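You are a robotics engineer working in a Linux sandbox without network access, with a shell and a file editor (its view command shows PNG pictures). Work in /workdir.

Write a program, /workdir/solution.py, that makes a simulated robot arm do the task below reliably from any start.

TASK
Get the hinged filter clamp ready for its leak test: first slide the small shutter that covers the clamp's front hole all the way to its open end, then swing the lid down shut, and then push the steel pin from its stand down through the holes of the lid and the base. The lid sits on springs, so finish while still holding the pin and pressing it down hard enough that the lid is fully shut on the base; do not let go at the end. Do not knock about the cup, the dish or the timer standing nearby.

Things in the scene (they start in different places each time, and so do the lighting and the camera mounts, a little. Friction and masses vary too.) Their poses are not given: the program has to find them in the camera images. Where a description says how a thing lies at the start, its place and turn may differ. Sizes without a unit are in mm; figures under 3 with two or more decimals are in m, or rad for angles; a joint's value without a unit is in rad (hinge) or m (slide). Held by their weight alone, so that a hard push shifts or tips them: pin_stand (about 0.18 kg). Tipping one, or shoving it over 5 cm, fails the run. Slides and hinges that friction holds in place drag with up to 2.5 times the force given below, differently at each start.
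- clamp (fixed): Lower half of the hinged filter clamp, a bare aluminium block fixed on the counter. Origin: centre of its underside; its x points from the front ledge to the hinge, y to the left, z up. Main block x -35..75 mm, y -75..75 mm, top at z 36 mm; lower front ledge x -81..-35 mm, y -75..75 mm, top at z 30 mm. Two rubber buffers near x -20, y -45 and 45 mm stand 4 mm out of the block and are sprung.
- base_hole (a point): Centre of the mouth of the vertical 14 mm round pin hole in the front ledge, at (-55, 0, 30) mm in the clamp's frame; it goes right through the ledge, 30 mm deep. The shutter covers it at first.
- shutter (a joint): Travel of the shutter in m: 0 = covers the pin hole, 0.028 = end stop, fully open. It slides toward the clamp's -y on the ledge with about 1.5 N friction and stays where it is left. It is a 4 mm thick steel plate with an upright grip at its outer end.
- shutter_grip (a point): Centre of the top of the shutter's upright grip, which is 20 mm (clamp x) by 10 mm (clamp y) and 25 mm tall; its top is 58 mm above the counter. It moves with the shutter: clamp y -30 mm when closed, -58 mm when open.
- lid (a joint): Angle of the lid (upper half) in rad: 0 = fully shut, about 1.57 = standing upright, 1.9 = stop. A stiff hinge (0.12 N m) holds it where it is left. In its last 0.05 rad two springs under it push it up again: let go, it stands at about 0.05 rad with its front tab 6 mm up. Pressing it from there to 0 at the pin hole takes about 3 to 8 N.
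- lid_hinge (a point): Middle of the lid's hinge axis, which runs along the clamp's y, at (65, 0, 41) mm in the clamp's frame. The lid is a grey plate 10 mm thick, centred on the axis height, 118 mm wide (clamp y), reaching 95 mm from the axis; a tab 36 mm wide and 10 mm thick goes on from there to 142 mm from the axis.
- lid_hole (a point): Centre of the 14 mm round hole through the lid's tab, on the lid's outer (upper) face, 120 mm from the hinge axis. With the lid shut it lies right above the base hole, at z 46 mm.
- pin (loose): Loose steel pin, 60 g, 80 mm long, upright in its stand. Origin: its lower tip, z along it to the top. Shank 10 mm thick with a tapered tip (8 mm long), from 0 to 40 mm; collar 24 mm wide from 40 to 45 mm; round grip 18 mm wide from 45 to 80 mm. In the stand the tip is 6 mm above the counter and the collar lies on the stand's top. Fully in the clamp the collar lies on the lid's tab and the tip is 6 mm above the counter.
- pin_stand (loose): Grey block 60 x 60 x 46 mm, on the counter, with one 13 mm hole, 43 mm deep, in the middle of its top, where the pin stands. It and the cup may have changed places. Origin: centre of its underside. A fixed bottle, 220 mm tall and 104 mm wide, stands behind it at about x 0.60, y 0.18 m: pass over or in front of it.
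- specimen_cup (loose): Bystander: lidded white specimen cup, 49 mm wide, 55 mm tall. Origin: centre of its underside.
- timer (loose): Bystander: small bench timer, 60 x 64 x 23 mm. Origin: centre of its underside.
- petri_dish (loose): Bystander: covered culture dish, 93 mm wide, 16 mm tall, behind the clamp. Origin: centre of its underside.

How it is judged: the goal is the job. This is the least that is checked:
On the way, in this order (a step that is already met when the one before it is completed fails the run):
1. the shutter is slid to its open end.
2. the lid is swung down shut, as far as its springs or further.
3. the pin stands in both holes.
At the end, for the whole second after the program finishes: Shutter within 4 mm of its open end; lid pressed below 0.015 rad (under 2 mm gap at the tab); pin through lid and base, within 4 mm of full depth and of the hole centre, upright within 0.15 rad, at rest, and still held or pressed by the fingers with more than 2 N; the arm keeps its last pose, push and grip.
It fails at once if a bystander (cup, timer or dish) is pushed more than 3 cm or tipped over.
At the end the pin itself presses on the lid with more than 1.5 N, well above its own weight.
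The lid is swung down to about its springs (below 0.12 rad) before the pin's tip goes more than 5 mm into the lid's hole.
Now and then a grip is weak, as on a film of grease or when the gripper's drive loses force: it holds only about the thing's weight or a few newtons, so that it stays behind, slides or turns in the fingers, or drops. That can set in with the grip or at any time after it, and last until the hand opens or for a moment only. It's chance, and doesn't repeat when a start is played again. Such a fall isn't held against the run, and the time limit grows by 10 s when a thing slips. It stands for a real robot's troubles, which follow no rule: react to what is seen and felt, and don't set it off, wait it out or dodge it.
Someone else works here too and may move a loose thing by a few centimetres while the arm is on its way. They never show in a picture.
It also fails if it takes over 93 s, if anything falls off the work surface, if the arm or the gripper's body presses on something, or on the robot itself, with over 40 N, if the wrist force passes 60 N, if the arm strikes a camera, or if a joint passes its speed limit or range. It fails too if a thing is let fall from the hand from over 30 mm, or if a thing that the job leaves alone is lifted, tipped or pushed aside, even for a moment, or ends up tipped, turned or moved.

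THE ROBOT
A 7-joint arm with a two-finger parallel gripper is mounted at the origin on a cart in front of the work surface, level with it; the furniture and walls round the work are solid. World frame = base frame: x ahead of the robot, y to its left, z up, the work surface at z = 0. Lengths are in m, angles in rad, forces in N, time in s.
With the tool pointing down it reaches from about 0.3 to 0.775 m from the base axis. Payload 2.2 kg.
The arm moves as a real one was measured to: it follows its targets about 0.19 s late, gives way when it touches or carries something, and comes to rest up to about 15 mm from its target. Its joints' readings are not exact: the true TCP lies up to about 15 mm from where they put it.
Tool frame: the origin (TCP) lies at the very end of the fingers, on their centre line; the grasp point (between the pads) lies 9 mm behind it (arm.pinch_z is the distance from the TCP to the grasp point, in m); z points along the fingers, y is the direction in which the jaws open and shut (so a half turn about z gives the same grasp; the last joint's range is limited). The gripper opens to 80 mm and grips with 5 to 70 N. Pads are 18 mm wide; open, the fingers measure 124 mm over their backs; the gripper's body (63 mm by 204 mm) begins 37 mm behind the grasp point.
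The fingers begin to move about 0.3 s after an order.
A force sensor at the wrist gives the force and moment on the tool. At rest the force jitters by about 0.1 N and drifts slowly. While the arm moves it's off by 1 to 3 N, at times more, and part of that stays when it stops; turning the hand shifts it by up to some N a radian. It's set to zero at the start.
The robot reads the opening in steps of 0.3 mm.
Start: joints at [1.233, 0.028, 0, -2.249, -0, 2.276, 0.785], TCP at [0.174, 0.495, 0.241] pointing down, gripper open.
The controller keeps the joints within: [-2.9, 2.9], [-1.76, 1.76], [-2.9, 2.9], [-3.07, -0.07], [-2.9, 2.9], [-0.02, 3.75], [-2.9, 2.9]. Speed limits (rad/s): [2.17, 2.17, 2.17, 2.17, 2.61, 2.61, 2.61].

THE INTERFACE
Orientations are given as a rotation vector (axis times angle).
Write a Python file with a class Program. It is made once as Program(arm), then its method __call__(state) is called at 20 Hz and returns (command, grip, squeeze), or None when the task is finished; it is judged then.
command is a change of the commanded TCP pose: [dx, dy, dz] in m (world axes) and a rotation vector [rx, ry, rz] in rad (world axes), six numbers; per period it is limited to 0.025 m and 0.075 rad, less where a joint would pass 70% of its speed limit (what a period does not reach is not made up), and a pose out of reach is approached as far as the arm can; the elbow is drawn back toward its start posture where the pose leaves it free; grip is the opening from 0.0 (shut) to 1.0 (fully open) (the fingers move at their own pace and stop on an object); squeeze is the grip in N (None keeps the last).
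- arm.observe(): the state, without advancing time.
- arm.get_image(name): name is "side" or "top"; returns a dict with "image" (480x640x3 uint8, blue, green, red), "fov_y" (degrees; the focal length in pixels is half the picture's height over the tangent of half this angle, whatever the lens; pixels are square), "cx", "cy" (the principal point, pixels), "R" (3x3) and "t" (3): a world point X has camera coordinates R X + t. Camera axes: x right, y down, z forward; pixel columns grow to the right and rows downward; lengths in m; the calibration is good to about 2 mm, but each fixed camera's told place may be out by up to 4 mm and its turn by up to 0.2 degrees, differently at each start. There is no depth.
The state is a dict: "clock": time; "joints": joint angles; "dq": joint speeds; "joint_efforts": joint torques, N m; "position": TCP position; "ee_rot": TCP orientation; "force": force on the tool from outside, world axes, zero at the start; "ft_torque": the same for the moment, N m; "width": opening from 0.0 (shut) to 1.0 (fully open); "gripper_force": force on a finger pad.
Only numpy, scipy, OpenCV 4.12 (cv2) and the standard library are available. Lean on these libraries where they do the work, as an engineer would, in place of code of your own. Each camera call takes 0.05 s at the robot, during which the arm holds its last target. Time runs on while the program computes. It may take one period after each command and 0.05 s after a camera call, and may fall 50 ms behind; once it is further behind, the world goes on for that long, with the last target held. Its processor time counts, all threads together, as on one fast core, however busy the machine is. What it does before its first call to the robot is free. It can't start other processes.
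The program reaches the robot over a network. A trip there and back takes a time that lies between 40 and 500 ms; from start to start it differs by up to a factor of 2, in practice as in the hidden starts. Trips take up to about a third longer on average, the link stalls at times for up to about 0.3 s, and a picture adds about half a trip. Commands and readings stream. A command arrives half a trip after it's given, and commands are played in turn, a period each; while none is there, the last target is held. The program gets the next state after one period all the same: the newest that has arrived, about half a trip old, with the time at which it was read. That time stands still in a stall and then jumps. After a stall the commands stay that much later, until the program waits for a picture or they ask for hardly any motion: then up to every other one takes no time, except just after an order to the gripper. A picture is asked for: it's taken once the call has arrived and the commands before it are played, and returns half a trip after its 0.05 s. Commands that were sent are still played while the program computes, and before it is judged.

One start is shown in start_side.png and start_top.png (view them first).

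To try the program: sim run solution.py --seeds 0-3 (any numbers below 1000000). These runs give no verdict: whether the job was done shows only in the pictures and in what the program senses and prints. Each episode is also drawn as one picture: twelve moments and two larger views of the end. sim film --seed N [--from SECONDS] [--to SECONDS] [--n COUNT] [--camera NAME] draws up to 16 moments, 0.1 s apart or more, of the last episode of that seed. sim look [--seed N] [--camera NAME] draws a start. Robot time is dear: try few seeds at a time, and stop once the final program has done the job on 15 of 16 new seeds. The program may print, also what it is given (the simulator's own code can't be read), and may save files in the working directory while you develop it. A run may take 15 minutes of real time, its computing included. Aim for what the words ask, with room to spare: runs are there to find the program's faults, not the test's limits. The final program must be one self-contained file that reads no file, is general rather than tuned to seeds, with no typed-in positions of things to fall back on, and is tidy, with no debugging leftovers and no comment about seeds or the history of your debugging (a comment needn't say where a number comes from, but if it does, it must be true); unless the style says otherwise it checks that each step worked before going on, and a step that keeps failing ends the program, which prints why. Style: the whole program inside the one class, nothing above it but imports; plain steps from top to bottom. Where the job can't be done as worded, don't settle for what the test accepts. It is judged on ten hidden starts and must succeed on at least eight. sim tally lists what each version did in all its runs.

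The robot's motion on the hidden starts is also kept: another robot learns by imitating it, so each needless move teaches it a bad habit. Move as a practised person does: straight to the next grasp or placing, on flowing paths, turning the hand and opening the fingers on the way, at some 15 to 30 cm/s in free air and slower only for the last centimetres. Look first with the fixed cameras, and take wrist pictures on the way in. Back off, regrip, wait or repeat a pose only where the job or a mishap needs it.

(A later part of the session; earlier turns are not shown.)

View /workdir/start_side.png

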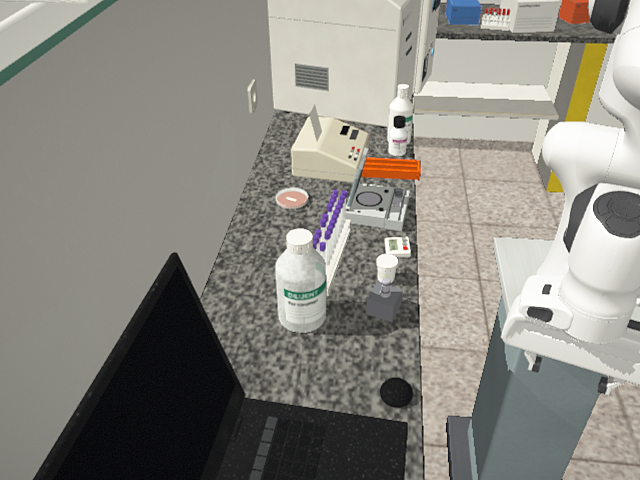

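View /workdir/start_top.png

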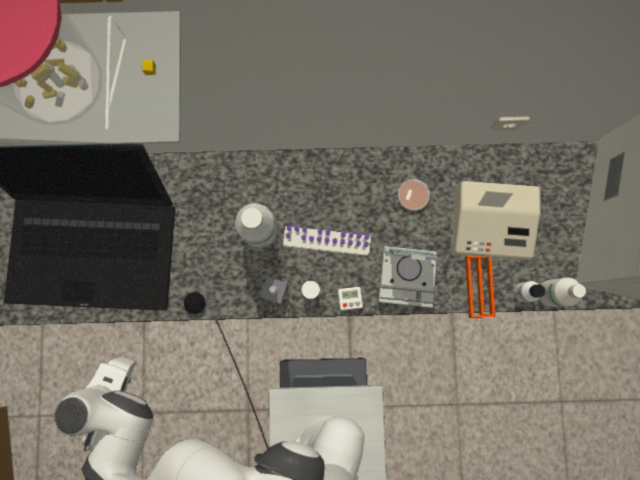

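```bash
cd /workdir; cat > ex.py <<'E'
import numpy as np, pickle, os, time, cv2
from scipy.spatial.transform import Rotation as Ro
def proj(c,X):
    f=240/np.tan(np.radians(c['fov_y'])/2); P=np.asarray(X)@c['R'].T+c['t']
    return P[...,:2]/P[...,2:]*f+[c['cx'],c['cy']]
def samp(c,X,img=None):
    uv=proj(c,X).astype(np.float32)
    return cv2.remap(c['image'] if img is None else img,uv[...,0],uv[...,1],cv2.INTER_CUBIC)
def grid(x,y,z,pose=(0,0,0)):
    X,Y=np.meshgrid(x,y,indexing='ij'); c,s=np.cos(pose[2]),np.sin(pose[2])
    return np.stack([pose[0]+c*X-s*Y,pose[1]+s*X+c*Y,0*X+z],-1)
def tmpl(X,Y):
    T=np.where((X>-.081)&(X<.06)&(abs(Y)<.075),1.,0.25)
    T[abs(np.hypot(X-.02,Y)-.034)<.003]=0.1
    T[np.hypot(X+.02,abs(Y)-.045)<.006]=0
    return T
def find(c):
    g=cv2.cvtColor(c['image'],cv2.COLOR_BGR2GRAY).astype(np.float32)
    xs=np.arange(.25,.8,.002);ys=np.arange(-.55,.2,.002)
    I=samp(c,grid(xs,ys,.036),g);best=(-1,)
    a=np.arange(-.1,.1001,.002)
    for yaw in np.arange(-.6,.6,.02):
        G=grid(a,a,0,(0,0,-yaw));T=cv2.GaussianBlur(tmpl(G[...,0],G[...,1]).astype(np.float32),(0,0),1)
        r=cv2.matchTemplate(I,T,cv2.TM_CCOEFF_NORMED);_,m,_,l=cv2.minMaxLoc(r)
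        if m>best[0]:best=(m,xs[l[1]+50],ys[l[0]+50],yaw)
    return best
class Program:
    def __init__(s, arm):
        s.arm=arm; s.g=s.run(); s.log=[]; s.pics=[]; s.grip=1.;s.tag=''
    def __call__(s, st):
        s.st=st
        c=next(s.g,None)
        if c is None:
            pickle.dump((s.log,s.pics),open('data/e%d.pkl'%int(time.time()*1000),'wb')); return None
        s.log.append(dict(st,cmd=s.p.copy(),tag=s.tag,R=s.R.as_rotvec()))
        return c,s.grip,40
    def pic(s):
        d={n:s.arm.get_image(n) for n in('side','top')}; d['st']=s.arm.observe(); s.pics.append(d); return d
    def step(s,p,R):
        c=np.r_[p-s.p,(R*s.R.inv()).as_rotvec()]; s.p=np.array(p);s.R=R; return c
    def move(s,p,yaw,T):
        p0,R0=s.p,s.R; R=Ro.from_euler('z',yaw)*Ro.from_euler('x',np.pi); n=int(T*20)
        for i in range(1,n+1):
            u=i/n;u=u**3*(10-15*u+6*u*u)
            yield s.step(p0+(np.array(p)-p0)*u,Ro.from_rotvec((R*R0.inv()).as_rotvec()*u)*R0)
    def wait(s,T):
        for i in range(int(T*20)): yield np.zeros(6)
    def run(s):
        s.p=s.st['position'].copy();s.R=Ro.from_rotvec(s.st['ee_rot'])
        d=s.pic(); _,x,y,a=find(d['top']); W=lambda p:Ro.from_euler('z',a).apply(p)+[x,y,0]
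        s.grip=.5
        yield from s.move([.43,.16,.14],0,2.5); yield from s.wait(1.5); s.pic()
        s.grip=0
        yield from s.move(W([-.055,.005,.085]),a,2.5); yield from s.wait(1.5); s.pic()
        s.grip=.5;yield from s.wait(1.5); s.pic();s.grip=0;yield from s.wait(1.)
        s.tag='probe';f0=s.st['force']
        while s.st['force'][2]-f0[2]<8 and s.p[2]>-.02: yield s.step(s.p-[0,0,.001],s.R)
        yield from s.wait(1.5); s.pic()
        s.tag='up'
        yield from s.move(s.p+[0,0,.07],a,1); yield from s.wait(1)
        s.tag='small'
        for ax in range(3):
          for sg in (1,-1):
            for i in range(40): yield s.step(s.p+np.eye(3)[ax]*.0004*sg,s.R)
            yield from s.wait(.7)
        yield from s.move(W([-.0,.0,.24]),a,1.5);yield from s.move(W([.11,.0,.22]),a,1.5); yield from s.wait(1);s.pic()
E
sim run ex.py --seeds 0-1; cat > p.py <<'E'
import pickle,glob,numpy as np,cv2
from ex import proj
from scipy.spatial.transform import Rotation as Ro
np.set_printoptions(precision=1,suppress=True,linewidth=200)
rows=[]
for f in sorted(glob.glob('data/e*.pkl')):
    L,P=pickle.load(open(f,'rb'))
    for l in L[::5]: print('%.2f'%l['clock'],l['tag'],l['cmd']*1e3,(l['position']-l['cmd'])*1e3,(Ro.from_rotvec(l['ee_rot'])*Ro.from_rotvec(l['R']).inv()).as_rotvec()*1e3,l['force'],'%.1f'%(l['width']*80))
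    for n in('side','top'):
        r=[]
        for d in P[1:5]:
            u,v=proj(d[n],d['st']['position']).round().astype(int)
            im=cv2.resize(d[n]['image'][v-60:v+35,u-48:u+48],None,fx=5,fy=5,interpolation=cv2.INTER_CUBIC);cv2.circle(im,(242,302),2,(0,0,255),-1);r.append(im)
        rows.append(np.hstack(r))
cv2.imwrite('pics/a.png',np.vstack(rows))
E
python3 p.py; python3 -c "import matplotlib"; ls pics
```

View /workdir/pics/a.png

```text
seed 0: ran (40.97 s, 0.13 s of it while the program computed)
  peaks (forces smoothed over 0.04 s; joint_speed as a share of its limit): {'wrist_N': 11.41, 'joint_speed': 0.25}
seed 1: ran (41.44 s, 0.13 s of it while the program computed)
  peaks (forces smoothed over 0.04 s; joint_speed as a share of its limit): {'wrist_N': 13.55, 'joint_speed': 0.37}
seed 0 drawn, picture: /workdir/pics/film_15_0.png
seed 1 drawn, picture: /workdir/pics/film_15_1.png
2 run
0.00  [174.8 495.4 242. ] [-0.  0.  0.] [ 0.  -0.   0.1] [0. 0. 0.] 80.0
0.68  [178.4 490.6 240.5] [-3.6  4.8  1.5] [ 0.  -0.  17.6] [-0.   0.1  0.2] 80.0
0.93  [193.8 470.5 234.4] [-16.6  23.9   7.4] [-0.3 -0.1 86.7] [-0.4  0.3 -0.3] 71.7
1.18  [223.4 431.5 222.6] [-32.4  49.9  12.4] [-14.    6.3 181.3] [-0.2  0.4  0. ] 47.0
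1.43  [264.8 377.2 206. ] [-44.9  72.1  16.6] [-18.1  11.9 257.7] [ 0.1 -0.1 -0.2] 40.0
1.68  [312.  315.2 187.2] [-51.5  82.7  19.9] [-13.6  18.2 298.4] [-0.1  0.2 -0.2] 40.0
1.92  [357.7 255.1 168.9] [-53.7  83.6  21.4] [ -7.9  20.5 311.5] [ 1.4 -0.3  0.3] 40.0
2.18  [394.9 206.2 154. ] [-44.   63.2  19.9] [  0.2  18.1 252.2] [ 0.2 -0.5 -0.4] 40.0
2.43  [418.8 174.7 144.5] [-32.   39.4  17.9] [  1.4  10.3 180.9] [ 1.5 -0.9 -0.5] 40.0
2.68  [428.8 161.5 140.5] [-19.5  14.    9.2] [ -5.7   7.6 101.1] [ 0.9 -1.4 -0.8] 40.0
2.93  [430. 160. 140.] [-7.3 -2.   3.8] [-8.6  8.8 39.9] [ 1.5 -1.  -0.2] 40.0
3.17  [430. 160. 140.] [-3.6 -5.4  2. ] [-10.4   9.7  22.8] [ 1.2 -1.1 -0.5] 40.0
3.43  [430. 160. 140.] [-3.9 -4.   1.9] [-9.6 10.1 20.9] [ 1.  -1.  -0.1] 40.0
3.68  [430. 160. 140.] [-3.9 -4.   1.8] [-8.8 10.5 19.8] [ 1.  -0.9 -0.1] 40.0
3.92  [430. 160. 140.] [-3.9 -4.   1.8] [-8.  10.9 19.1] [ 0.8 -1.  -0.2] 40.0
4.18  [430. 160. 140.] [-3.9 -3.8  1.7] [-7.2 11.2 18.4] [ 0.9 -1.  -0.2] 40.0
4.42  [430. 160. 140.] [-3.9 -3.7  1.7] [-6.5 11.5 17.8] [ 0.9 -0.9 -0.1] 40.0
5.03  [430.6 154.3 139.2] [-4.5  2.   2.4] [-5.7 11.8 21.3] [ 0.8 -1.  -0.2] 40.0
5.28  [433.2 130.5 135.9] [-6.2 23.3  5.7] [-5.2 12.  33.3] [ 1.  -0.9 -0.2] 31.7
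5.53  [438.2  84.4 129.5] [-6.5 55.2 10.7] [-5.3 12.1 38.7] [ 0.9 -0.8  0.5] 7.8
5.78  [445.1  20.1 120.6] [-7.2 79.5 13.5] [-6.1 12.1 52.5] [ 1.2 -1.3  0.4] 0.5
6.03  [453.1 -53.4 110.4] [-8.8 92.6 16.3] [-9.3 11.4 66.5] [ 1.  -0.5  0.6] 0.5
6.28  [ 460.8 -124.4  100.6] [-13.9  89.3  16.4] [-5.5  9.8 64.8] [-0.3 -1.4 -0. ] 0.5
6.53  [ 467.  -182.3   92.6] [-15.5  78.6  16.9] [-1.7  7.7 55.7] [ 0.3 -2.3 -0.2] 0.5
6.78  [ 471.1 -219.6   87.4] [-12.6  53.2  14.1] [-6.3  1.9 37.2] [ 0.8 -1.9 -0.2] 0.5
7.03  [ 472.7 -235.2   85.2] [-8.9 21.7  8.4] [-16.8  -2.2  15.4] [ 1.5 -2.6 -0. ] 0.5
7.27  [ 472.9 -237.    85. ] [-5.   3.5  3.6] [-20.9  -4.4   1.8] [ 0.8 -1.5 -0.3] 0.5
7.53  [ 472.9 -237.    85. ] [-2.2 -0.2  1.4] [-16.8  -7.3  -3.4] [ 1.2 -1.4 -0.2] 0.5
7.78  [ 472.9 -237.    85. ] [-1.1  1.1  0.9] [-10.4 -10.1  -3.5] [ 1.3 -1.1 -0.4] 0.5
8.03  [ 472.9 -237.    85. ] [-0.8  1.5  0.5] [ -5.2 -12.1  -4.5] [ 1.2 -1.5 -0.1] 0.5
8.28  [ 472.9 -237.    85. ] [-0.8  1.3  0.1] [ -3.3 -12.1   0.2] [ 1.3 -1.2 -0.1] 0.5
8.53  [ 472.9 -237.    85. ] [-0.8  1.1 -0.2] [ -2.2 -11.9   6. ] [ 1.1 -1.2  0.1] 0.5
8.78  [ 472.9 -237.    85. ] [-0.8  0.9 -0.4] [ -1.4 -11.5   9.8] [ 1.2 -1.3 -0. ] 0.5
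9.37  [ 472.9 -237.    85. ] [-0.7  0.8 -0.7] [ -0.8 -11.1  10.3] [ 1.2 -1.5 -0. ] 0.5
9.62  [ 472.9 -237.    85. ] [-0.6  1.  -0.8] [ -0.7 -10.7  10.5] [ 1.2 -1.3  0.2] 8.8
9.88  [ 472.9 -237.    85. ] [-0.7  0.8 -0.9] [ -0.5 -10.4  10.4] [ 0.9 -1.4  0. ] 33.4
10.12  [ 472.9 -237.    85. ] [-0.6  0.9 -1.1] [ -0.3 -10.1  10.4] [ 1.2 -1.7  0.1] 40.0
10.38  [ 472.9 -237.    85. ] [-0.6  0.8 -1.2] [-0.1 -9.8 10.4] [ 1.1 -1.6  0.2] 40.0
10.62  [ 472.9 -237.    85. ] [-0.6  0.8 -1.3] [ 0.  -9.6 10.4] [ 1.  -1.5  0.2] 40.0
11.27  [ 472.9 -237.    85. ] [-0.5  0.8 -1.4] [ 0.3 -9.5 10.3] [ 0.9 -1.5  0.1] 40.0
11.53  [ 472.9 -237.    85. ] [-0.5  0.9 -1.4] [ 0.4 -9.3 10.4] [ 0.9 -1.6  0. ] 31.7
11.77  [ 472.9 -237.    85. ] [-0.5  0.8 -1.5] [ 0.5 -9.2 10.3] [ 0.9 -1.6 -0. ] 7.8
12.03 probe [ 472.9 -237.    84. ] [-0.5  0.8 -0.5] [ 0.6 -9.1 10.4] [ 0.9 -1.6 -0.1] 0.5
12.27 probe [ 472.9 -237.    79. ] [-0.5  0.8  4.4] [ 0.8 -9.  10.3] [ 0.9 -1.8 -0. ] 0.5
12.52 probe [ 472.9 -237.    74. ] [-0.7  1.   8.8] [ 1.9 -8.1 10.2] [ 1.2 -1.3 -0.1] 0.5
12.78 probe [ 472.9 -237.    69. ] [-2.6  1.9  9.4] [ 5.8 -0.8 10. ] [ 1.  -1.2 -0.1] 0.5
13.03 probe [ 472.9 -237.    64. ] [-4.4  2.7  9.7] [9.6 6.7 9.9] [ 1.1 -1.8  0. ] 0.5
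13.28 probe [ 472.9 -237.    59. ] [-4.5  2.6 10.1] [10.   8.1  9.8] [ 0.9 -1.5 -0.4] 0.5
13.53 probe [ 472.9 -237.    54. ] [-4.5  2.6 10. ] [9.7 8.5 9.8] [ 0.8 -1.2  0.1] 0.5
13.77 probe [ 472.9 -237.    49. ] [-4.5  2.6 10.2] [9.4 8.8 9.8] [ 1.  -1.4  0.2] 0.5
14.02 probe [ 472.9 -237.    44. ] [-4.5  2.5 10.3] [9.1 9.  9.8] [ 0.8 -1.3  0.3] 0.5
14.28 probe [ 472.9 -237.    39. ] [-4.5  2.4 10.2] [8.7 9.3 9.8] [ 0.9 -1.5  0.1] 0.5
14.53 probe [ 472.9 -237.    34. ] [-4.5  2.4 10.3] [8.4 9.6 9.8] [ 0.9 -1.4  0.3] 0.5
14.77 probe [ 472.9 -237.    29. ] [-4.5  2.3 10.5] [8.1 9.8 9.8] [ 1.1 -1.2  0.1] 0.5
15.03 probe [ 472.9 -237.    24. ] [-4.3  2.3 14.2] [7.7 9.5 8.3] [-2.5  0.3  6.9] 0.5
15.27 probe [ 472.9 -237.    21. ] [-4.4  2.3 17.1] [7.9 9.6 8. ] [-2.3  0.3  8.3] 0.5
15.53 probe [ 472.9 -237.    21. ] [-4.4  2.3 17. ] [7.9 9.4 7.6] [-3.3  0.7 10. ] 0.5
15.78 probe [ 472.9 -237.    21. ] [-4.4  2.3 17. ] [7.8 9.5 7.5] [-3.2  0.8  9.9] 0.5
16.02 probe [ 472.9 -237.    21. ] [-4.4  2.3 17. ] [7.7 9.5 7.5] [-3.2  0.8 10.2] 0.5
16.27 probe [ 472.9 -237.    21. ] [-4.4  2.3 17. ] [7.7 9.6 7.5] [-3.2  0.8 10.3] 0.5
16.52 probe [ 472.9 -237.    21. ] [-4.4  2.3 17. ] [7.6 9.6 7.5] [-3.2  0.9 10.4] 0.5
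17.12 up [ 472.9 -237.    21.6] [-4.4  2.3 16.3] [7.6 9.6 7.5] [-3.1  0.8 10.3] 0.5
17.37 up [ 472.9 -237.    37.5] [-4.4  2.3  0.5] [7.5 9.7 7.6] [-3.3  0.8 10.3] 0.5
17.62 up [ 472.9 -237.    68.8] [ -4.1   2.2 -30.4] [7.  8.9 7.6] [-1.3 -0.3  1.9] 0.5
17.88 up [ 472.9 -237.    89.1] [  2.4  -0.7 -37.3] [-1.2 -8.1  9.3] [ 1.2 -1.1 -1.1] 0.5
18.12 up [ 472.9 -237.    91. ] [  6.6  -2.3 -11.2] [ -2.  -14.8  10.1] [ 1.  -1.3  0.3] 0.5
18.37 up [ 472.9 -237.    91. ] [ 7.5 -3.  -2.2] [ -3.1 -17.9  10.1] [ 1.1 -1.8  0.2] 0.5
18.62 up [ 472.9 -237.    91. ] [ 6.1 -2.4 -3.3] [ -1.9 -15.2  10.2] [ 0.9 -1.5  0.2] 0.5
18.88 up [ 472.9 -237.    91. ] [ 6.1 -2.3 -3.3] [ -1.8 -15.1  10.3] [ 0.9 -1.6 -0. ] 0.5
19.12 small [ 473.7 -237.    91. ] [ 5.3 -2.3 -3.3] [ -1.8 -15.1  10.3] [ 1.1 -1.7  0.1] 0.5
19.37 small [ 475.7 -237.    91. ] [ 3.3 -2.2 -3.3] [ -1.8 -15.1  10.3] [ 0.8 -1.6 -0.1] 0.5
19.62 small [ 477.7 -237.    91. ] [ 1.7 -1.5 -3.3] [ -1.5 -15.2  10.3] [ 1.3 -1.2 -0. ] 0.5
19.87 small [ 479.7 -237.    91. ] [ 0.  -0.8 -3.3] [ -1.3 -15.3  10.3] [ 1.  -1.7  0.1] 0.5
20.12 small [ 481.7 -237.    91. ] [-1.5 -0.1 -3.3] [ -1.2 -15.5  10.2] [ 0.9 -1.3  0.1] 0.5
20.38 small [ 483.7 -237.    91. ] [-2.   0.  -2.4] [ -2.  -17.7  10.2] [ 1.  -1.6 -0. ] 0.5
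20.62 small [ 485.7 -237.    91. ] [-2.5  0.1 -1.3] [ -2.1 -18.6  10.1] [ 1.2 -1.3 -0.2] 0.5
20.87 small [ 487.7 -237.    91. ] [-3.1  0.2 -0.3] [ -2.1 -19.1   9.9] [ 1.  -1.3 -0.1] 0.5
21.12 small [ 488.9 -237.    91. ] [-2.9  0.3  0.8] [ -2.  -19.6   9.8] [ 0.9 -1.1 -0.2] 0.5
21.37 small [ 488.9 -237.    91. ] [-1.6  0.3  1.6] [ -2.  -20.1   9.7] [ 0.9 -1.2  0.2] 0.5
21.62 small [ 488.9 -237.    91. ] [-1.4  0.3  1.5] [ -1.9 -20.    9.7] [ 0.9 -1.2  0. ] 0.5
21.87 small [ 487.7 -237.    91. ] [-0.2  0.3  1.4] [ -1.9 -19.9   9.7] [ 1.1 -1.2  0.2] 0.5
22.12 small [ 485.7 -237.    91. ] [1.8 0.3 1.4] [ -1.9 -19.9   9.7] [ 0.9 -1.2  0. ] 0.5
22.38 small [ 483.7 -237.    91. ] [3.8 0.3 1.4] [ -1.9 -19.9   9.7] [ 1.2 -1.1  0. ] 0.5
22.62 small [ 481.7 -237.    91. ] [5.8 0.3 1.4] [ -1.8 -19.8   9.7] [ 1.1 -1.3  0. ] 0.5
22.88 small [ 479.7 -237.    91. ] [7.7 0.2 1.4] [ -1.8 -19.7   9.5] [ 0.9 -0.9  0.1] 0.5
23.12 small [ 477.7 -237.    91. ] [ 9.  -0.3  1.1] [ -1.4 -18.9   8.1] [ 0.9 -1.4  0.4] 0.5
23.38 small [ 475.7 -237.    91. ] [ 9.2 -0.4  0.1] [ -0.1 -16.2   6.5] [ 1.  -1.1 -0.1] 0.5
23.62 small [ 473.7 -237.    91. ] [ 9.5 -0.4 -1. ] [  1.2 -13.6   5.1] [ 1.2 -1.5 -0.1] 0.5
23.88 small [ 472.9 -237.    91. ] [ 8.6 -0.5 -2. ] [  2.4 -10.9   3.8] [ 1.  -1.4  0.6] 0.5
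24.06 small [ 472.9 -237.    91. ] [ 7.3 -0.5 -2.8] [ 3.2 -8.9  2.8] [ 1.  -1.4 -0.4] 0.5
24.37 small [ 472.9 -237.    91. ] [ 6.1 -0.6 -3.5] [ 4.  -7.   1.9] [ 1.2 -1.3 -0. ] 0.5
24.62 small [ 472.9 -235.4   91. ] [ 6.1 -2.3 -3.5] [ 4. -7.  2.] [ 1.5 -1.6  0. ] 0.5
24.87 small [ 472.9 -233.4   91. ] [ 5.9 -4.2 -3.6] [ 4.  -6.5  2.3] [ 1.2 -1.6 -0.1] 0.5
25.12 small [ 472.9 -231.4   91. ] [ 5.3 -5.7 -4.2] [ 4.5 -5.1  3. ] [ 1.1 -1.6 -0.1] 0.5
25.38 small [ 472.9 -229.4   91. ] [ 5.1 -6.3 -4.7] [ 5.8 -4.1  5.1] [ 1.1 -1.5 -0. ] 0.5
25.62 small [ 472.9 -227.4   91. ] [ 5.  -6.7 -4.8] [ 6.9 -3.5  7.3] [ 1.2 -1.6 -0.1] 0.5
25.87 small [ 472.9 -225.4   91. ] [ 4.7 -7.  -4.7] [ 7.9 -3.1  8.3] [ 0.9 -1.4  0.2] 0.5
26.12 small [ 472.9 -223.4   91. ] [ 4.5 -7.3 -4.6] [ 8.7 -2.4  8.2] [ 1.  -1.6  0.3] 0.5
26.38 small [ 472.9 -221.4   91. ] [ 4.4 -7.2 -4.6] [ 9.2 -1.6  8.2] [ 1.1 -1.7  0.1] 0.5
26.62 small [ 472.9 -221.    91. ] [ 4.3 -5.6 -4.6] [ 9.6 -0.8  8.2] [ 0.8 -1.6 -0.1] 0.5
26.88 small [ 472.9 -221.    91. ] [ 4.2 -4.1 -4.5] [ 9.9 -0.3  8.2] [ 0.9 -1.7 -0. ] 0.5
26.92 small [ 472.9 -221.    91. ] [ 4.2 -4.1 -4.4] [ 9.9 -0.3  8.2] [ 0.9 -1.7 -0.2] 0.5
27.38 small [ 472.9 -223.    91. ] [ 4.2 -2.1 -4.4] [ 9.9 -0.3  8.2] [ 0.9 -1.6 -0.1] 0.5
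27.62 small [ 472.9 -225.    91. ] [ 4.2 -0.1 -4.4] [ 9.9 -0.3  8.2] [ 0.9 -1.5 -0.1] 0.5
27.88 small [ 472.9 -227.    91. ] [ 4.2  1.9 -4.4] [ 9.9 -0.3  8.2] [ 0.9 -1.7 -0.1] 0.5
28.12 small [ 472.9 -229.    91. ] [ 4.1  3.7 -4.4] [ 9.7 -0.3  7.9] [ 1.2 -1.3 -0.2] 0.5
28.37 small [ 472.9 -231.    91. ] [ 3.5  4.5 -4.4] [ 9.2 -0.   5.7] [ 0.8 -1.5  0.1] 0.5
28.42 small [ 472.9 -233.    91. ] [ 3.4  6.2 -4.4] [9.1 0.  5.1] [ 0.7 -1.3  0.3] 0.5
28.87 small [ 472.9 -235.    91. ] [ 2.5  6.3 -4.4] [8.9 0.1 1.2] [ 1.3 -1.   0.1] 0.5
29.12 small [ 472.9 -237.    91. ] [ 2.   7.3 -4.4] [ 8.8  0.1 -1. ] [ 1.3 -1.3  0.1] 0.5
29.37 small [ 472.9 -237.    91. ] [ 1.4  5.6 -4.3] [ 8.5 -0.1 -4.2] [ 1.1 -1.4  0.1] 0.5
29.62 small [ 472.9 -237.    91. ] [ 1.3  3.9 -3.8] [ 7.8 -1.3 -7. ] [ 0.7 -1.2 -0.2] 0.5
29.88 small [ 472.9 -237.    91.4] [ 1.3  3.5 -4.1] [ 7.6 -1.6 -7.7] [ 1.  -1.  -0.2] 0.5
30.12 small [ 472.9 -237.    93.4] [ 1.3  3.5 -6.1] [ 7.5 -1.6 -7.6] [ 1.  -1.  -0.2] 0.5
30.37 small [ 472.9 -237.    95.4] [ 1.9  3.2 -7.6] [ 6.9 -2.8 -7.5] [ 1.1 -1.3 -0. ] 0.5
30.62 small [ 472.9 -237.    97.4] [ 2.2  3.  -8.8] [ 6.2 -4.1 -7.4] [ 1.  -1.5 -0.2] 0.5
30.88 small [ 472.9 -237.    99.4] [ 2.9  2.7 -9.1] [ 4.7 -7.1 -7.3] [ 1.  -1.4  0.1] 0.5
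31.12 small [ 472.9 -237.   101.4] [ 3.7  2.3 -9.2] [  3.2 -10.2  -7.2] [ 1.  -1.6 -0.2] 0.5
31.38 small [ 472.9 -237.   103.4] [ 4.5  1.9 -9.3] [  1.6 -13.4  -7.1] [ 1.1 -1.5 -0.3] 0.5
31.62 small [ 472.9 -237.   105.4] [ 5.2  1.6 -9.5] [  0.1 -16.4  -7. ] [ 0.8 -1.3  0.2] 0.5
31.82 small [ 472.9 -237.   107. ] [ 5.4  1.5 -9.7] [ -0.2 -16.9  -6.9] [ 1.2 -1.3  0.2] 0.5
32.12 small [ 472.9 -237.   107. ] [ 5.5  1.5 -7.1] [ -0.1 -17.   -6.8] [ 1.1 -1.2  0.2] 0.5
32.37 small [ 472.9 -237.   107. ] [ 5.5  1.4 -5.5] [ -0.2 -17.2  -6.8] [ 0.8 -1.2  0.2] 0.5
32.62 small [ 472.9 -237.   106.2] [ 5.5  1.4 -4.5] [ -0.3 -17.3  -6.8] [ 0.9 -1.2 -0.2] 0.5
32.88 small [ 472.9 -237.   104.2] [ 5.5  1.4 -2.5] [ -0.3 -17.2  -6.8] [ 1.  -1.3  0.1] 0.5
33.12 small [ 472.9 -237.   102.2] [ 5.5  1.3 -0.5] [ -0.3 -17.2  -6.8] [ 1.1 -1.2  0.2] 0.5
33.37 small [ 472.9 -237.   100.2] [5.5 1.3 1.5] [ -0.3 -17.2  -6.8] [ 1.  -1.5  0.1] 0.5
33.62 small [ 472.9 -237.    98.2] [5.5 1.3 3.5] [ -0.3 -17.2  -6.9] [ 1.  -1.3 -0.1] 0.5
33.87 small [ 472.9 -237.    96.2] [4.9 1.5 4.8] [  0.3 -15.8  -6.9] [ 0.9 -1.3  0.2] 0.5
34.12 small [ 472.9 -237.    94.2] [4.2 1.9 4.9] [  1.9 -12.6  -7. ] [ 1.  -1.5  0.2] 0.5
34.38 small [ 472.9 -237.    92.2] [3.4 2.2 5. ] [ 3.5 -9.3 -7. ] [ 1.2 -1.5  0.1] 0.5
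34.62 small [ 472.9 -237.    91. ] [2.7 2.5 4.4] [ 4.9 -6.4 -7. ] [ 1.  -1.4  0.2] 0.5
34.87 small [ 472.9 -237.    91. ] [2.  2.8 2.7] [ 6.3 -3.5 -7.1] [ 1.1 -1.2  0.2] 0.5
35.12 small [ 472.9 -237.    91. ] [1.9 2.9 2.4] [ 6.5 -3.  -7.1] [ 1.2 -1.5 -0.1] 0.5
35.37 small [ 473.4 -237.1   92.3] [1.4 3.1 1.1] [ 6.5 -3.  -7.1] [ 1.2 -1.2  0.3] 0.5
35.62 small [ 479.2 -239.5  109.2] [ -4.4   5.5 -15.7] [ 6.5 -3.  -7.1] [ 1.1 -1.4  0.1] 0.5
35.87 small [ 492.2 -244.9  147.1] [-14.    9.2 -50.7] [ 3.1 -9.4 -6.6] [ 0.7 -1.  -0.5] 0.5
36.12 small [ 507.8 -251.3  192.7] [-17.6  10.  -70.1] [  3.3 -11.   -5.5] [ 0.6 -1.6 -0.4] 0.5
36.37 small [ 519.6 -256.2  227.1] [-13.7   7.6 -56.4] [  4.  -13.5  -4.1] [ 0.7 -2.1 -0. ] 0.5
36.62 small [ 523.9 -257.9  239.6] [ -4.8   3.4 -24.6] [  3.4 -17.8  -2.8] [ 0.8 -1.4  0.1] 0.5
36.87 small [ 524.9 -258.3  239.8] [ 1.   0.6 -5.2] [  2.7 -20.3  -2.2] [ 1.  -1.6  0.6] 0.5
37.12 small [ 536.8 -262.   237.6] [-10.    3.8  -0.8] [  2.6 -20.1  -1.9] [ 1.2 -1.2 -0.2] 0.5
37.36 small [ 563.6 -270.2  232.5] [-34.5  11.1   6.1] [  1.6 -22.1  -1.4] [ 0.9 -1.3  0.2] 0.5
37.62 small [ 595.7 -280.2  226.3] [-49.2  15.6  12.2] [  1.1 -25.5   3.2] [ 0.7 -1.6 -0.3] 0.5
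37.87 small [ 620.  -287.7  221.7] [-44.1  14.   11.2] [  2.4 -24.9  10.2] [ 0.3 -1.5  0.4] 0.5
38.12 small [ 628.8 -290.4  220.1] [-23.1   7.7   5.5] [  4.3 -22.5  12.1] [ 1.1 -2.   0.6] 0.5
38.37 small [ 629.1 -290.5  220. ] [-6.8  2.3  0.7] [  5.2 -21.1  12.4] [ 1.5 -1.7  0.3] 0.5
38.62 small [ 629.1 -290.5  220. ] [-2.1  0.4 -0.5] [  5.3 -20.9  12.3] [ 1.  -1.6 -0.2] 0.5
38.87 small [ 629.1 -290.5  220. ] [-1.7  0.2  0.2] [  5.2 -21.3  12.3] [ 1.  -1.2  0.1] 0.5
39.12 small [ 629.1 -290.5  220. ] [-1.6  0.2  0.2] [  5.2 -21.3  12.2] [ 0.9 -1.2 -0.1] 0.5
0.00  [174.8 495.4 242. ] [-0.  0.  0.] [ 0.  -0.   0.1] [0. 0. 0.] 80.0
0.70  [178.4 490.6 240.5] [-3.6  4.8  1.5] [ 0.  -0.  17.6] [-0.   0.3  0.1] 80.0
0.95  [193.8 470.5 234.4] [-16.8  24.1   7.5] [-0.2 -0.1 87.2] [-0.3  0.6  0.2] 72.4
1.20  [223.4 431.5 222.6] [-33.1  50.6  12.7] [-13.5   6.1 184.2] [-0.5  0.7 -0.1] 47.8
1.45  [264.8 377.2 206. ] [-46.1  73.5  17.1] [-18.1  11.7 262.9] [ 0.5  1.2 -0.3] 40.0
1.70  [312.  315.2 187.2] [-55.1  86.9  21.3] [-14.1  18.1 316.7] [-0.9 -0.2 -0.2] 40.0
1.95  [357.7 255.1 168.9] [-57.6  88.5  22.8] [ -7.8  20.4 326.6] [ 0.5  0.8 -0.4] 40.0
2.20  [394.9 206.2 154. ] [-49.5  71.6  21.5] [ -0.7  18.7 280.6] [ 0.4  0.4 -1. ] 40.0
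2.45  [418.8 174.7 144.5] [-36.1  45.9  19.6] [  2.3  11.3 202.5] [-0.4 -1.   0.3] 40.0
2.70  [428.8 161.5 140.5] [-22.   17.8  10.5] [ -5.2   7.5 114.7] [-0.8 -0.8  0.3] 40.0
2.94  [430. 160. 140.] [-8.9 -0.1  4.4] [-8.   8.6 46.9] [-1.3 -0.3  0.2] 40.0
3.20  [430. 160. 140.] [-3.7 -5.5  2.1] [-10.4   9.6  23.3] [-0.6  0.3 -0.1] 40.0
3.45  [430. 160. 140.] [-3.9 -4.1  1.9] [-9.7 10.  21.1] [-1.2  0.5  0.1] 40.0
3.70  [430. 160. 140.] [-3.9 -4.   1.8] [-8.9 10.5 19.9] [-0.9  0.2 -0. ] 40.0
3.95  [430. 160. 140.] [-3.8 -4.   1.8] [-8.  10.9 19.1] [-0.9  0.2 -0. ] 40.0
4.20  [430. 160. 140.] [-3.9 -3.8  1.7] [-7.3 11.2 18.5] [-1.   0.3 -0.1] 40.0
4.45  [430. 160. 140.] [-3.9 -3.7  1.7] [-6.6 11.5 17.8] [-1.2  0.3 -0.1] 40.0
5.09  [430.1 154.5 139.2] [-3.9  1.8  2.4] [-5.7 11.8 13.3] [-1.2  0.3  0.1] 40.0
5.34  [430.3 131.2 135.9] [-3.5 23.3  5.7] [-5.5 12.  -6.6] [-1.2  0.4  0.1] 33.2
5.59  [430.7  86.2 129.5] [-0.4 55.2 10.7] [ -5.6  12.4 -42.8] [-0.8  1.1  0. ] 8.8
5.84  [431.3  23.5 120.6] [ 1.3 81.3 12.6] [ -5.9  13.5 -62.8] [-0.6  0.7  0.2] 0.5
6.09  [431.9 -48.2 110.4] [ 1.8 93.3 14.7] [ -6.4  12.9 -73.8] [-0.7  0.9  0. ] 0.5
6.34  [ 432.6 -117.5  100.6] [ 0.2 91.5 17.1] [ -7.8  10.2 -71.6] [-1.3  0.1 -0.5] 0.5
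6.59  [ 433.1 -174.    92.6] [-5.8 78.4 15.6] [ -3.2   8.3 -62.1] [-1.2 -0.3 -0.2] 0.5
6.84  [ 433.4 -210.4   87.4] [-6.9 54.2 13.6] [ -2.5   6.8 -44.9] [-0.9  0.3 -1.2] 0.5
7.09  [ 433.5 -225.6   85.2] [-6.7 24.3  9.1] [ -7.9   5.9 -25. ] [-0.9 -0.3 -0.1] 0.5
7.34  [ 433.6 -227.3   85. ] [-5.1  4.6  4.3] [-10.5   6.4  -9.1] [-1.1 -0.3  0. ] 0.5
7.59  [ 433.6 -227.3   85. ] [-3.3  0.9  2.3] [-7.5  5.3 -5.8] [-1.  -0.1 -0. ] 0.5
7.84  [ 433.6 -227.3   85. ] [-2.3  2.2  1.9] [-2.8  3.3 -5.1] [-0.8  0.3  0.2] 0.5
8.09  [ 433.6 -227.3   85. ] [-2.1  2.5  1.6] [ 1.5  1.6 -6.6] [-0.7 -0.1  0.4] 0.5
8.34  [ 433.6 -227.3   85. ] [-1.9  2.7  1.4] [ 4.7  0.3 -6.6] [-0.4 -0.2  0.2] 0.5
8.59  [ 433.6 -227.3   85. ] [-2.   2.5  1.2] [ 5.7  0.4 -2.5] [-0.7  0.   0.2] 0.5
8.84  [ 433.6 -227.3   85. ] [-2.   2.2  1. ] [6.4 0.6 1.8] [-0.8 -0.   0.4] 0.5
9.44  [ 433.6 -227.3   85. ] [-2.1  1.9  0.8] [7.1 0.8 6.6] [-1.  -0.   0.2] 0.5
9.70  [ 433.6 -227.3   85. ] [-2.1  1.9  0.7] [7.4 1.  9.3] [-0.8  0.   0.3] 8.0
9.95  [ 433.6 -227.3   85. ] [-2.2  1.8  0.6] [7.5 1.3 9.6] [-1.   0.   0.2] 32.7
10.20  [ 433.6 -227.3   85. ] [-2.1  1.8  0.5] [7.5 1.6 9.7] [-0.7 -0.1  0.4] 40.0
10.45  [ 433.6 -227.3   85. ] [-2.1  1.8  0.4] [7.6 1.8 9.7] [-0.8  0.2  0.3] 40.0
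10.70  [ 433.6 -227.3   85. ] [-2.1  1.8  0.3] [7.6 2.  9.7] [-0.8 -0.   0.4] 40.0
11.33  [ 433.6 -227.3   85. ] [-2.1  1.7  0.3] [7.7 2.2 9.6] [-0.8  0.   0.2] 40.0
11.58  [ 433.6 -227.3   85. ] [-2.   1.8  0.2] [7.7 2.3 9.7] [-0.4 -0.1  0.3] 33.2
11.83  [ 433.6 -227.3   85. ] [-2.1  1.7  0.2] [7.7 2.5 9.7] [-0.7 -0.1  0.2] 8.8
12.08 probe [ 433.6 -227.3   84. ] [-2.1  1.7  1.2] [7.7 2.6 9.7] [-0.6 -0.3  0.1] 0.5
12.33 probe [ 433.6 -227.3   79. ] [-2.1  1.7  6.1] [7.8 2.7 9.6] [-0.6 -0.3  0.3] 0.5
12.58 probe [ 433.6 -227.3   74. ] [-2.5  2.  10.1] [9.2 4.3 9.5] [-0.6  0.2  0.2] 0.5
12.82 probe [ 433.6 -227.3   69. ] [-3.1  2.2 10.7] [9.6 5.6 9.4] [-0.9  0.2  0.3] 0.5
13.08 probe [ 433.6 -227.3   64. ] [-3.6  2.4 10.2] [9.2 6.2 9.4] [-0.8  0.2  0.1] 0.5
13.32 probe [ 433.6 -227.3   59. ] [-4.   2.5 10.4] [8.9 6.5 9.4] [-0.5  0.3  0. ] 0.5
13.58 probe [ 433.6 -227.3   54. ] [-4.   2.4 10.4] [8.5 6.7 9.4] [-1.1 -0.1  0.1] 0.5
13.83 probe [ 433.6 -227.3   49. ] [-4.   2.4 10.5] [8.1 7.  9.4] [-0.3 -0.1 -0.3] 0.5
14.08 probe [ 433.6 -227.3   44. ] [-4.   2.3 10.6] [7.7 7.3 9.4] [-0.6  0.2  0.2] 0.5
14.33 probe [ 433.6 -227.3   39. ] [-4.   2.2 10.6] [7.4 7.6 9.4] [-0.9 -0.3  0.1] 0.5
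14.58 probe [ 433.6 -227.3   34. ] [-4.   2.2 10.7] [7.  7.9 9.4] [-1.   0.3 -0.1] 0.5
14.83 probe [ 433.6 -227.3   29. ] [-4.   2.1 10.7] [6.6 8.2 9.4] [-0.7  0.1  0.1] 0.5
15.07 probe [ 433.6 -227.3   24. ] [-4.  2. 11.] [6.3 8.5 9.4] [-0.6  0.   0.1] 0.5
15.33 probe [ 433.6 -227.3   19. ] [-3.7  1.9 14.5] [5.8 7.8 8.6] [-3.6  1.3  6. ] 0.5
15.53 probe [ 433.6 -227.3   16. ] [-3.7  1.9 17.5] [5.9 7.7 8.3] [-4.3  1.9  8.3] 0.5
15.82 probe [ 433.6 -227.3   16. ] [-3.7  1.9 17.4] [6.  7.6 7.6] [-5.7  2.8 11.3] 0.5
16.08 probe [ 433.6 -227.3   16. ] [-3.7  1.9 17.4] [5.9 7.6 7.5] [-5.7  2.6 11.5] 0.5
16.33 probe [ 433.6 -227.3   16. ] [-3.7  1.9 17.4] [5.9 7.7 7.5] [-5.8  2.7 11.7] 0.5
16.58 probe [ 433.6 -227.3   16. ] [-3.7  1.9 17.4] [5.8 7.7 7.5] [-5.9  2.6 11.7] 0.5
16.83 probe [ 433.6 -227.3   16. ] [-3.7  1.9 17.4] [5.8 7.8 7.5] [-6.   2.6 11.7] 0.5
17.49 up [ 433.6 -227.3   16.6] [-3.7  1.9 16.8] [5.7 7.8 7.5] [-5.9  2.7 12.2] 0.5
17.73 up [ 433.6 -227.3   32.5] [-3.7  1.9  0.9] [5.7 7.9 7.5] [-6.   2.7 12.1] 0.5
17.99 up [ 433.6 -227.3   63.8] [ -3.6   1.8 -30.2] [5.2 7.5 7.9] [-3.   1.   1.8] 0.5
18.24 up [ 433.6 -227.3   84.1] [  2.   -0.3 -39.9] [-1.1 -5.7  9.9] [-0.4  0.4 -0.1] 0.5
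18.49 up [ 433.6 -227.3   86. ] [  7.1  -2.6 -13.3] [ -2.6 -13.8  10. ] [-1.1  0.3  0.9] 0.5
18.74 up [ 433.6 -227.3   86. ] [ 7.9 -3.2 -2.5] [ -4.1 -18.2   9.8] [-0.7 -0.1  0.3] 0.5
18.99 up [ 433.6 -227.3   86. ] [ 6.2 -2.5 -3.6] [ -2.7 -15.    9.9] [-0.5 -0.1 -0.1] 0.5
19.24 up [ 433.6 -227.3   86. ] [ 6.1 -2.5 -3.6] [ -2.8 -14.9   9.8] [-0.5 -0.   0. ] 0.5
19.49 small [ 434.4 -227.3   86. ] [ 5.3 -2.5 -3.6] [ -2.7 -14.9   9.8] [-0.4 -0.3  0.1] 0.5
19.74 small [ 436.4 -227.3   86. ] [ 3.3 -2.4 -3.6] [ -2.7 -14.9   9.8] [-0.7 -0.5  0.1] 0.5
19.99 small [ 438.4 -227.3   86. ] [ 1.7 -1.7 -3.7] [ -2.5 -15.    9.9] [-0.7 -0.4 -0. ] 0.5
20.24 small [ 440.4 -227.3   86. ] [ 0.1 -1.  -3.7] [ -2.4 -15.    9.8] [-0.8 -0.4 -0.1] 0.5
20.49 small [ 442.4 -227.3   86. ] [-1.4 -0.3 -3.6] [ -2.3 -15.3   9.8] [-0.7 -0.2 -0.1] 0.5
20.74 small [ 444.4 -227.3   86. ] [-1.9 -0.2 -2.8] [ -3.3 -17.6   9.7] [-0.8 -0.3  0.2] 0.5
20.99 small [ 446.4 -227.3   86. ] [-2.3 -0.2 -1.8] [ -3.7 -19.    9.6] [-0.6 -0.2 -0.2] 0.5
21.24 small [ 448.4 -227.3   86. ] [-2.7 -0.2 -0.8] [ -3.7 -19.6   9.4] [-0.5 -0.3  0. ] 0.5
21.49 small [ 449.6 -227.3   86. ] [-2.4 -0.1  0.2] [ -3.7 -20.2   9.3] [-1.  -0.  -0.1] 0.5
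21.73 small [ 449.6 -227.3   86. ] [-1.1 -0.1  1.1] [ -3.7 -20.7   9.2] [-0.7 -0.2  0.3] 0.5
21.99 small [ 449.6 -227.3   86. ] [-0.9 -0.1  1.2] [ -3.8 -20.8   9.1] [-0.7 -0.   0.2] 0.5
22.24 small [ 448.4 -227.3   86. ] [ 0.3 -0.1  1.2] [ -3.8 -20.8   9.1] [-0.7 -0.   0.1] 0.5
22.49 small [ 446.4 -227.3   86. ] [ 2.3 -0.1  1.2] [ -3.7 -20.7   9.1] [-0.7  0.1  0.3] 0.5
22.73 small [ 444.4 -227.3   86. ] [ 4.2 -0.1  1.2] [ -3.6 -20.6   9.1] [-0.8 -0.1 -0. ] 0.5
22.99 small [ 442.4 -227.3   86. ] [ 6.2 -0.1  1.2] [ -3.5 -20.4   9.1] [-0.7  0.1  0.1] 0.5
23.24 small [ 440.4 -227.3   86. ] [ 7.8 -0.3  1. ] [ -3.3 -19.9   8.3] [-0.6 -0.   0.2] 0.5
23.49 small [ 438.4 -227.3   86. ] [ 8.1 -0.5  0.1] [ -2.1 -17.5   6.5] [-0.6 -0.2  0.1] 0.5
23.74 small [ 436.4 -227.3   86. ] [ 8.3 -0.5 -0.9] [ -0.7 -14.8   4.9] [-0.7 -0.1 -0.1] 0.5
23.99 small [ 434.4 -227.3   86. ] [ 8.6 -0.5 -1.8] [  0.6 -12.2   3.3] [-0.5  0.4 -0. ] 0.5
24.24 small [ 433.6 -227.3   86. ] [ 7.6 -0.5 -2.8] [ 1.9 -9.6  1.8] [-0.8 -0.1  0.1] 0.5
24.49 small [ 433.6 -227.3   86. ] [ 6.3 -0.6 -3.5] [ 2.7 -7.6  0.8] [-0.6  0.2 -0.1] 0.5
24.74 small [ 433.6 -227.3   86. ] [ 6.2 -0.6 -3.6] [ 2.8 -7.5  0.8] [-0.5  0.1  0.1] 0.5
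24.98 small [ 433.6 -225.7   86. ] [ 6.3 -2.2 -3.6] [ 2.7 -7.5  0.8] [-0.8  0.2 -0.1] 0.5
25.24 small [ 433.6 -223.7   86. ] [ 6.  -4.1 -3.7] [ 2.8 -6.9  1.3] [-0.6  0.1  0.2] 0.5
25.48 small [ 433.6 -221.7   86. ] [ 5.3 -5.7 -4.2] [ 3.2 -5.4  2. ] [-0.7 -0.1 -0.1] 0.5
25.74 small [ 433.6 -219.7   86. ] [ 5.  -6.3 -4.7] [ 4.3 -4.2  4.1] [-0.6 -0.1 -0. ] 0.5
25.99 small [ 433.6 -217.7   86. ] [ 4.8 -6.7 -4.8] [ 5.4 -3.6  6.5] [-0.6 -0.   0.2] 0.5
26.24 small [ 433.6 -215.7   86. ] [ 4.5 -7.1 -4.8] [ 6.3 -3.2  7.7] [-0.4 -0.1 -0.2] 0.5
26.49 small [ 433.6 -213.7   86. ] [ 4.3 -7.4 -4.7] [ 7.  -2.5  7.6] [-0.7 -0.1 -0.2] 0.5
26.74 small [ 433.6 -211.7   86. ] [ 4.2 -7.3 -4.7] [ 7.5 -1.8  7.6] [-0.7 -0.4 -0.1] 0.5
26.99 small [ 433.6 -211.3   86. ] [ 4.2 -5.6 -4.6] [ 7.9 -1.   7.6] [-0.6  0.2 -0.1] 0.5
27.24 small [ 433.6 -211.3   86. ] [ 4.1 -4.6 -4.5] [ 8.  -0.7  7.7] [-0.7 -0.   0. ] 0.5
27.49 small [ 433.6 -211.3   86. ] [ 4.  -4.5 -4.5] [ 8.1 -0.7  7.7] [-0.9 -0.  -0.2] 0.5
27.73 small [ 433.6 -213.3   86. ] [ 4.  -2.5 -4.5] [ 8.1 -0.7  7.6] [-0.8 -0.2 -0.2] 0.5
27.99 small [ 433.6 -215.3   86. ] [ 4.  -0.5 -4.5] [ 8.1 -0.7  7.6] [-0.6 -0.1 -0.1] 0.5
28.24 small [ 433.6 -217.3   86. ] [ 4.   1.5 -4.5] [ 8.1 -0.7  7.7] [-0.8 -0.2 -0.1] 0.5
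28.48 small [ 433.6 -219.3   86. ] [ 4.   3.5 -4.5] [ 8.  -0.7  7.5] [-0.7 -0.2 -0. ] 0.5
28.74 small [ 433.6 -221.3   86. ] [ 3.5  4.4 -4.5] [ 7.5 -0.4  5.4] [-0.7  0.1 -0.1] 0.5
28.99 small [ 433.6 -223.3   86. ] [ 2.8  5.1 -4.5] [ 7.2 -0.3  2.5] [-0.6  0.1 -0.2] 0.5
29.24 small [ 433.6 -225.3   86. ] [ 2.1  5.6 -4.5] [ 7.1 -0.2 -0.8] [-0.6  0.5 -0.3] 0.5
29.49 small [ 433.6 -227.3   86. ] [ 1.6  6.1 -4.3] [ 6.7 -0.6 -3.9] [-0.7  0.1 -0.1] 0.5
29.74 small [ 433.6 -227.3   86. ] [ 1.6  4.3 -3.8] [ 5.9 -2.  -7.1] [-0.8  0.1 -0. ] 0.5
29.99 small [ 433.6 -227.3   86. ] [ 1.6  3.5 -3.6] [ 5.6 -2.5 -8.5] [-0.8  0.1 -0. ] 0.5
30.24 small [ 433.6 -227.3   86.4] [ 1.6  3.5 -4. ] [ 5.6 -2.5 -8.5] [-0.8  0.3 -0.2] 0.5
30.49 small [ 433.6 -227.3   88.4] [ 1.6  3.5 -6. ] [ 5.6 -2.6 -8.5] [-0.7 -0.  -0.4] 0.5
30.74 small [ 433.6 -227.3   90.4] [ 2.2  3.2 -7.5] [ 5.  -3.7 -8.5] [-0.9  0.2 -0.1] 0.5
30.99 small [ 433.6 -227.3   92.4] [ 2.9  2.9 -7.9] [ 3.5 -6.7 -8.5] [-0.6 -0.3 -0.1] 0.5
31.23 small [ 433.6 -227.3   94.4] [ 3.8  2.4 -8. ] [  1.7 -10.1  -8.4] [-1.   0.1 -0. ] 0.5
31.49 small [ 433.6 -227.3   96.4] [ 4.6  2.  -8.2] [ -0.  -13.5  -8.3] [-1.1 -0.2 -0.1] 0.5
31.73 small [ 433.6 -227.3   98.4] [ 5.3  1.6 -8.4] [ -1.6 -16.5  -8.3] [-1.2 -0.   0.2] 0.5
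31.98 small [ 433.6 -227.3  100.4] [ 5.5  1.5 -8.5] [ -1.8 -17.   -8.2] [-0.8  0.2 -0.1] 0.5
32.23 small [ 433.6 -227.3  102. ] [ 5.6  1.4 -8.1] [ -1.7 -17.   -8.1] [-1.  -0.2  0.2] 0.5
32.49 small [ 433.6 -227.3  102. ] [ 5.7  1.4 -6. ] [ -1.7 -17.   -8.1] [-1.1  0.3  0.1] 0.5
32.74 small [ 433.6 -227.3  102. ] [ 5.8  1.3 -5.3] [ -1.9 -17.4  -8.1] [-0.9 -0.1  0. ] 0.5
32.99 small [ 433.6 -227.3  101.2] [ 5.8  1.3 -4.5] [ -1.9 -17.3  -8.1] [-1.1  0.2  0.2] 0.5
33.24 small [ 433.6 -227.3   99.2] [ 5.8  1.3 -2.5] [ -1.9 -17.3  -8.1] [-1.1 -0.1  0.1] 0.5
33.49 small [ 433.6 -227.3   97.2] [ 5.8  1.2 -0.5] [ -1.9 -17.3  -8.1] [-1.  -0.   0.1] 0.5
33.74 small [ 433.6 -227.3   95.2] [5.7 1.2 1.5] [ -1.9 -17.3  -8.2] [-1.   0.1  0.1] 0.5
33.99 small [ 433.6 -227.3   93.2] [5.7 1.2 3.5] [ -1.9 -17.2  -8.2] [-0.8 -0.2  0.2] 0.5
34.24 small [ 433.6 -227.3   91.2] [5.1 1.4 4.8] [ -1.2 -15.8  -8.2] [-1.1 -0.1  0.4] 0.5
34.49 small [ 433.6 -227.3   89.2] [4.4 1.8 5. ] [  0.4 -12.6  -8.3] [-1.  -0.1  0.2] 0.5
34.74 small [ 433.6 -227.3   87.2] [3.5 2.2 5.1] [ 2.2 -9.1 -8.3] [-0.9  0.   0.1] 0.5
34.99 small [ 433.6 -227.3   86. ] [2.7 2.6 4.5] [ 3.8 -5.8 -8.4] [-0.7 -0.4  0.3] 0.5
35.23 small [ 433.6 -227.3   86. ] [2.  2.9 2.9] [ 5.3 -2.8 -8.4] [-0.8  0.1  0.2] 0.5
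35.49 small [ 433.6 -227.3   86. ] [1.8 3.  2.5] [ 5.6 -2.2 -8.4] [-0.9 -0.1  0.2] 0.5
35.74 small [ 434.  -227.2   87.3] [1.4 2.9 1.2] [ 5.6 -2.2 -8.4] [-0.9  0.   0.1] 0.5
35.99 small [ 440.2 -226.2  104.8] [ -4.8   1.8 -16.2] [ 5.6 -2.1 -8.3] [-0.8 -0.1  0.3] 0.5
36.24 small [ 454.1 -223.8  144. ] [-15.6  -2.1 -52.6] [ 1.9 -8.2 -7.1] [-1.2  0.2 -0.5] 0.5
36.49 small [ 470.7 -221.   191.1] [-20.2  -6.6 -73.1] [ 3.6 -9.8  0.8] [-0.6 -0.5 -0.3] 0.5
36.74 small [ 483.3 -218.8  226.6] [-15.1  -6.4 -59.3] [  5.3 -12.5   9.6] [-0.4 -0.   0.2] 0.5
36.99 small [ 487.9 -218.   239.6] [ -5.4  -3.5 -27.3] [  4.5 -17.5  11.4] [-0.9 -0.1  0.9] 0.5
37.24 small [ 488.9 -217.8  239.8] [ 0.7 -2.6 -5.5] [  3.4 -20.8  11.4] [-0.6 -0.2  0.6] 0.5
37.48 small [ 501.  -214.6  237.6] [-10.4  -5.7  -1.1] [  3.6 -20.7  11.1] [-0.5 -0.1 -0.2] 0.5
37.74 small [ 528.  -207.4  232.5] [-34.2 -10.2   5.3] [  2.6 -23.4  10.4] [-1.1 -0.2 -0.2] 0.5
37.99 small [ 560.6 -198.7  226.3] [-48.4 -10.7  11.3] [  2.4 -28.3  10.6] [-1.2 -0.  -0.2] 0.5
38.24 small [ 585.1 -192.2  221.7] [-42.4  -7.5  10.4] [  3.6 -28.1  11.7] [-0.2 -0.1 -0.3] 0.5
38.49 small [ 594.  -189.8  220.1] [-22.   -2.3   5.2] [  5.4 -25.7  12.1] [-0.2  0.3  0.1] 0.5
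38.74 small [ 594.3 -189.7  220. ] [-5.3  0.7  0.5] [  6.9 -23.4  12. ] [-0.6 -0.1  0.2] 0.5
38.99 small [ 594.3 -189.7  220. ] [-1.3  0.6 -0.5] [  7.7 -22.7  11.8] [-0.6 -0.2  0.2] 0.5
39.24 small [ 594.3 -189.7  220. ] [-1.   0.5 -0.1] [  7.7 -22.9  11.8] [-0.8  0.1  0.3] 0.5
39.49 small [ 594.3 -189.7  220. ] [-0.9  0.8 -0.1] [  7.7 -22.8  12.4] [-0.9  0.   0.1] 0.5
a.png
b.png
film_15_0.png
film_15_1.png
look_1.png
Traceback (most recent call last):
  File "<string>", line 1, in <module>
    import matplotlib
ModuleNotFoundError: No module named 'matplotlib'
```

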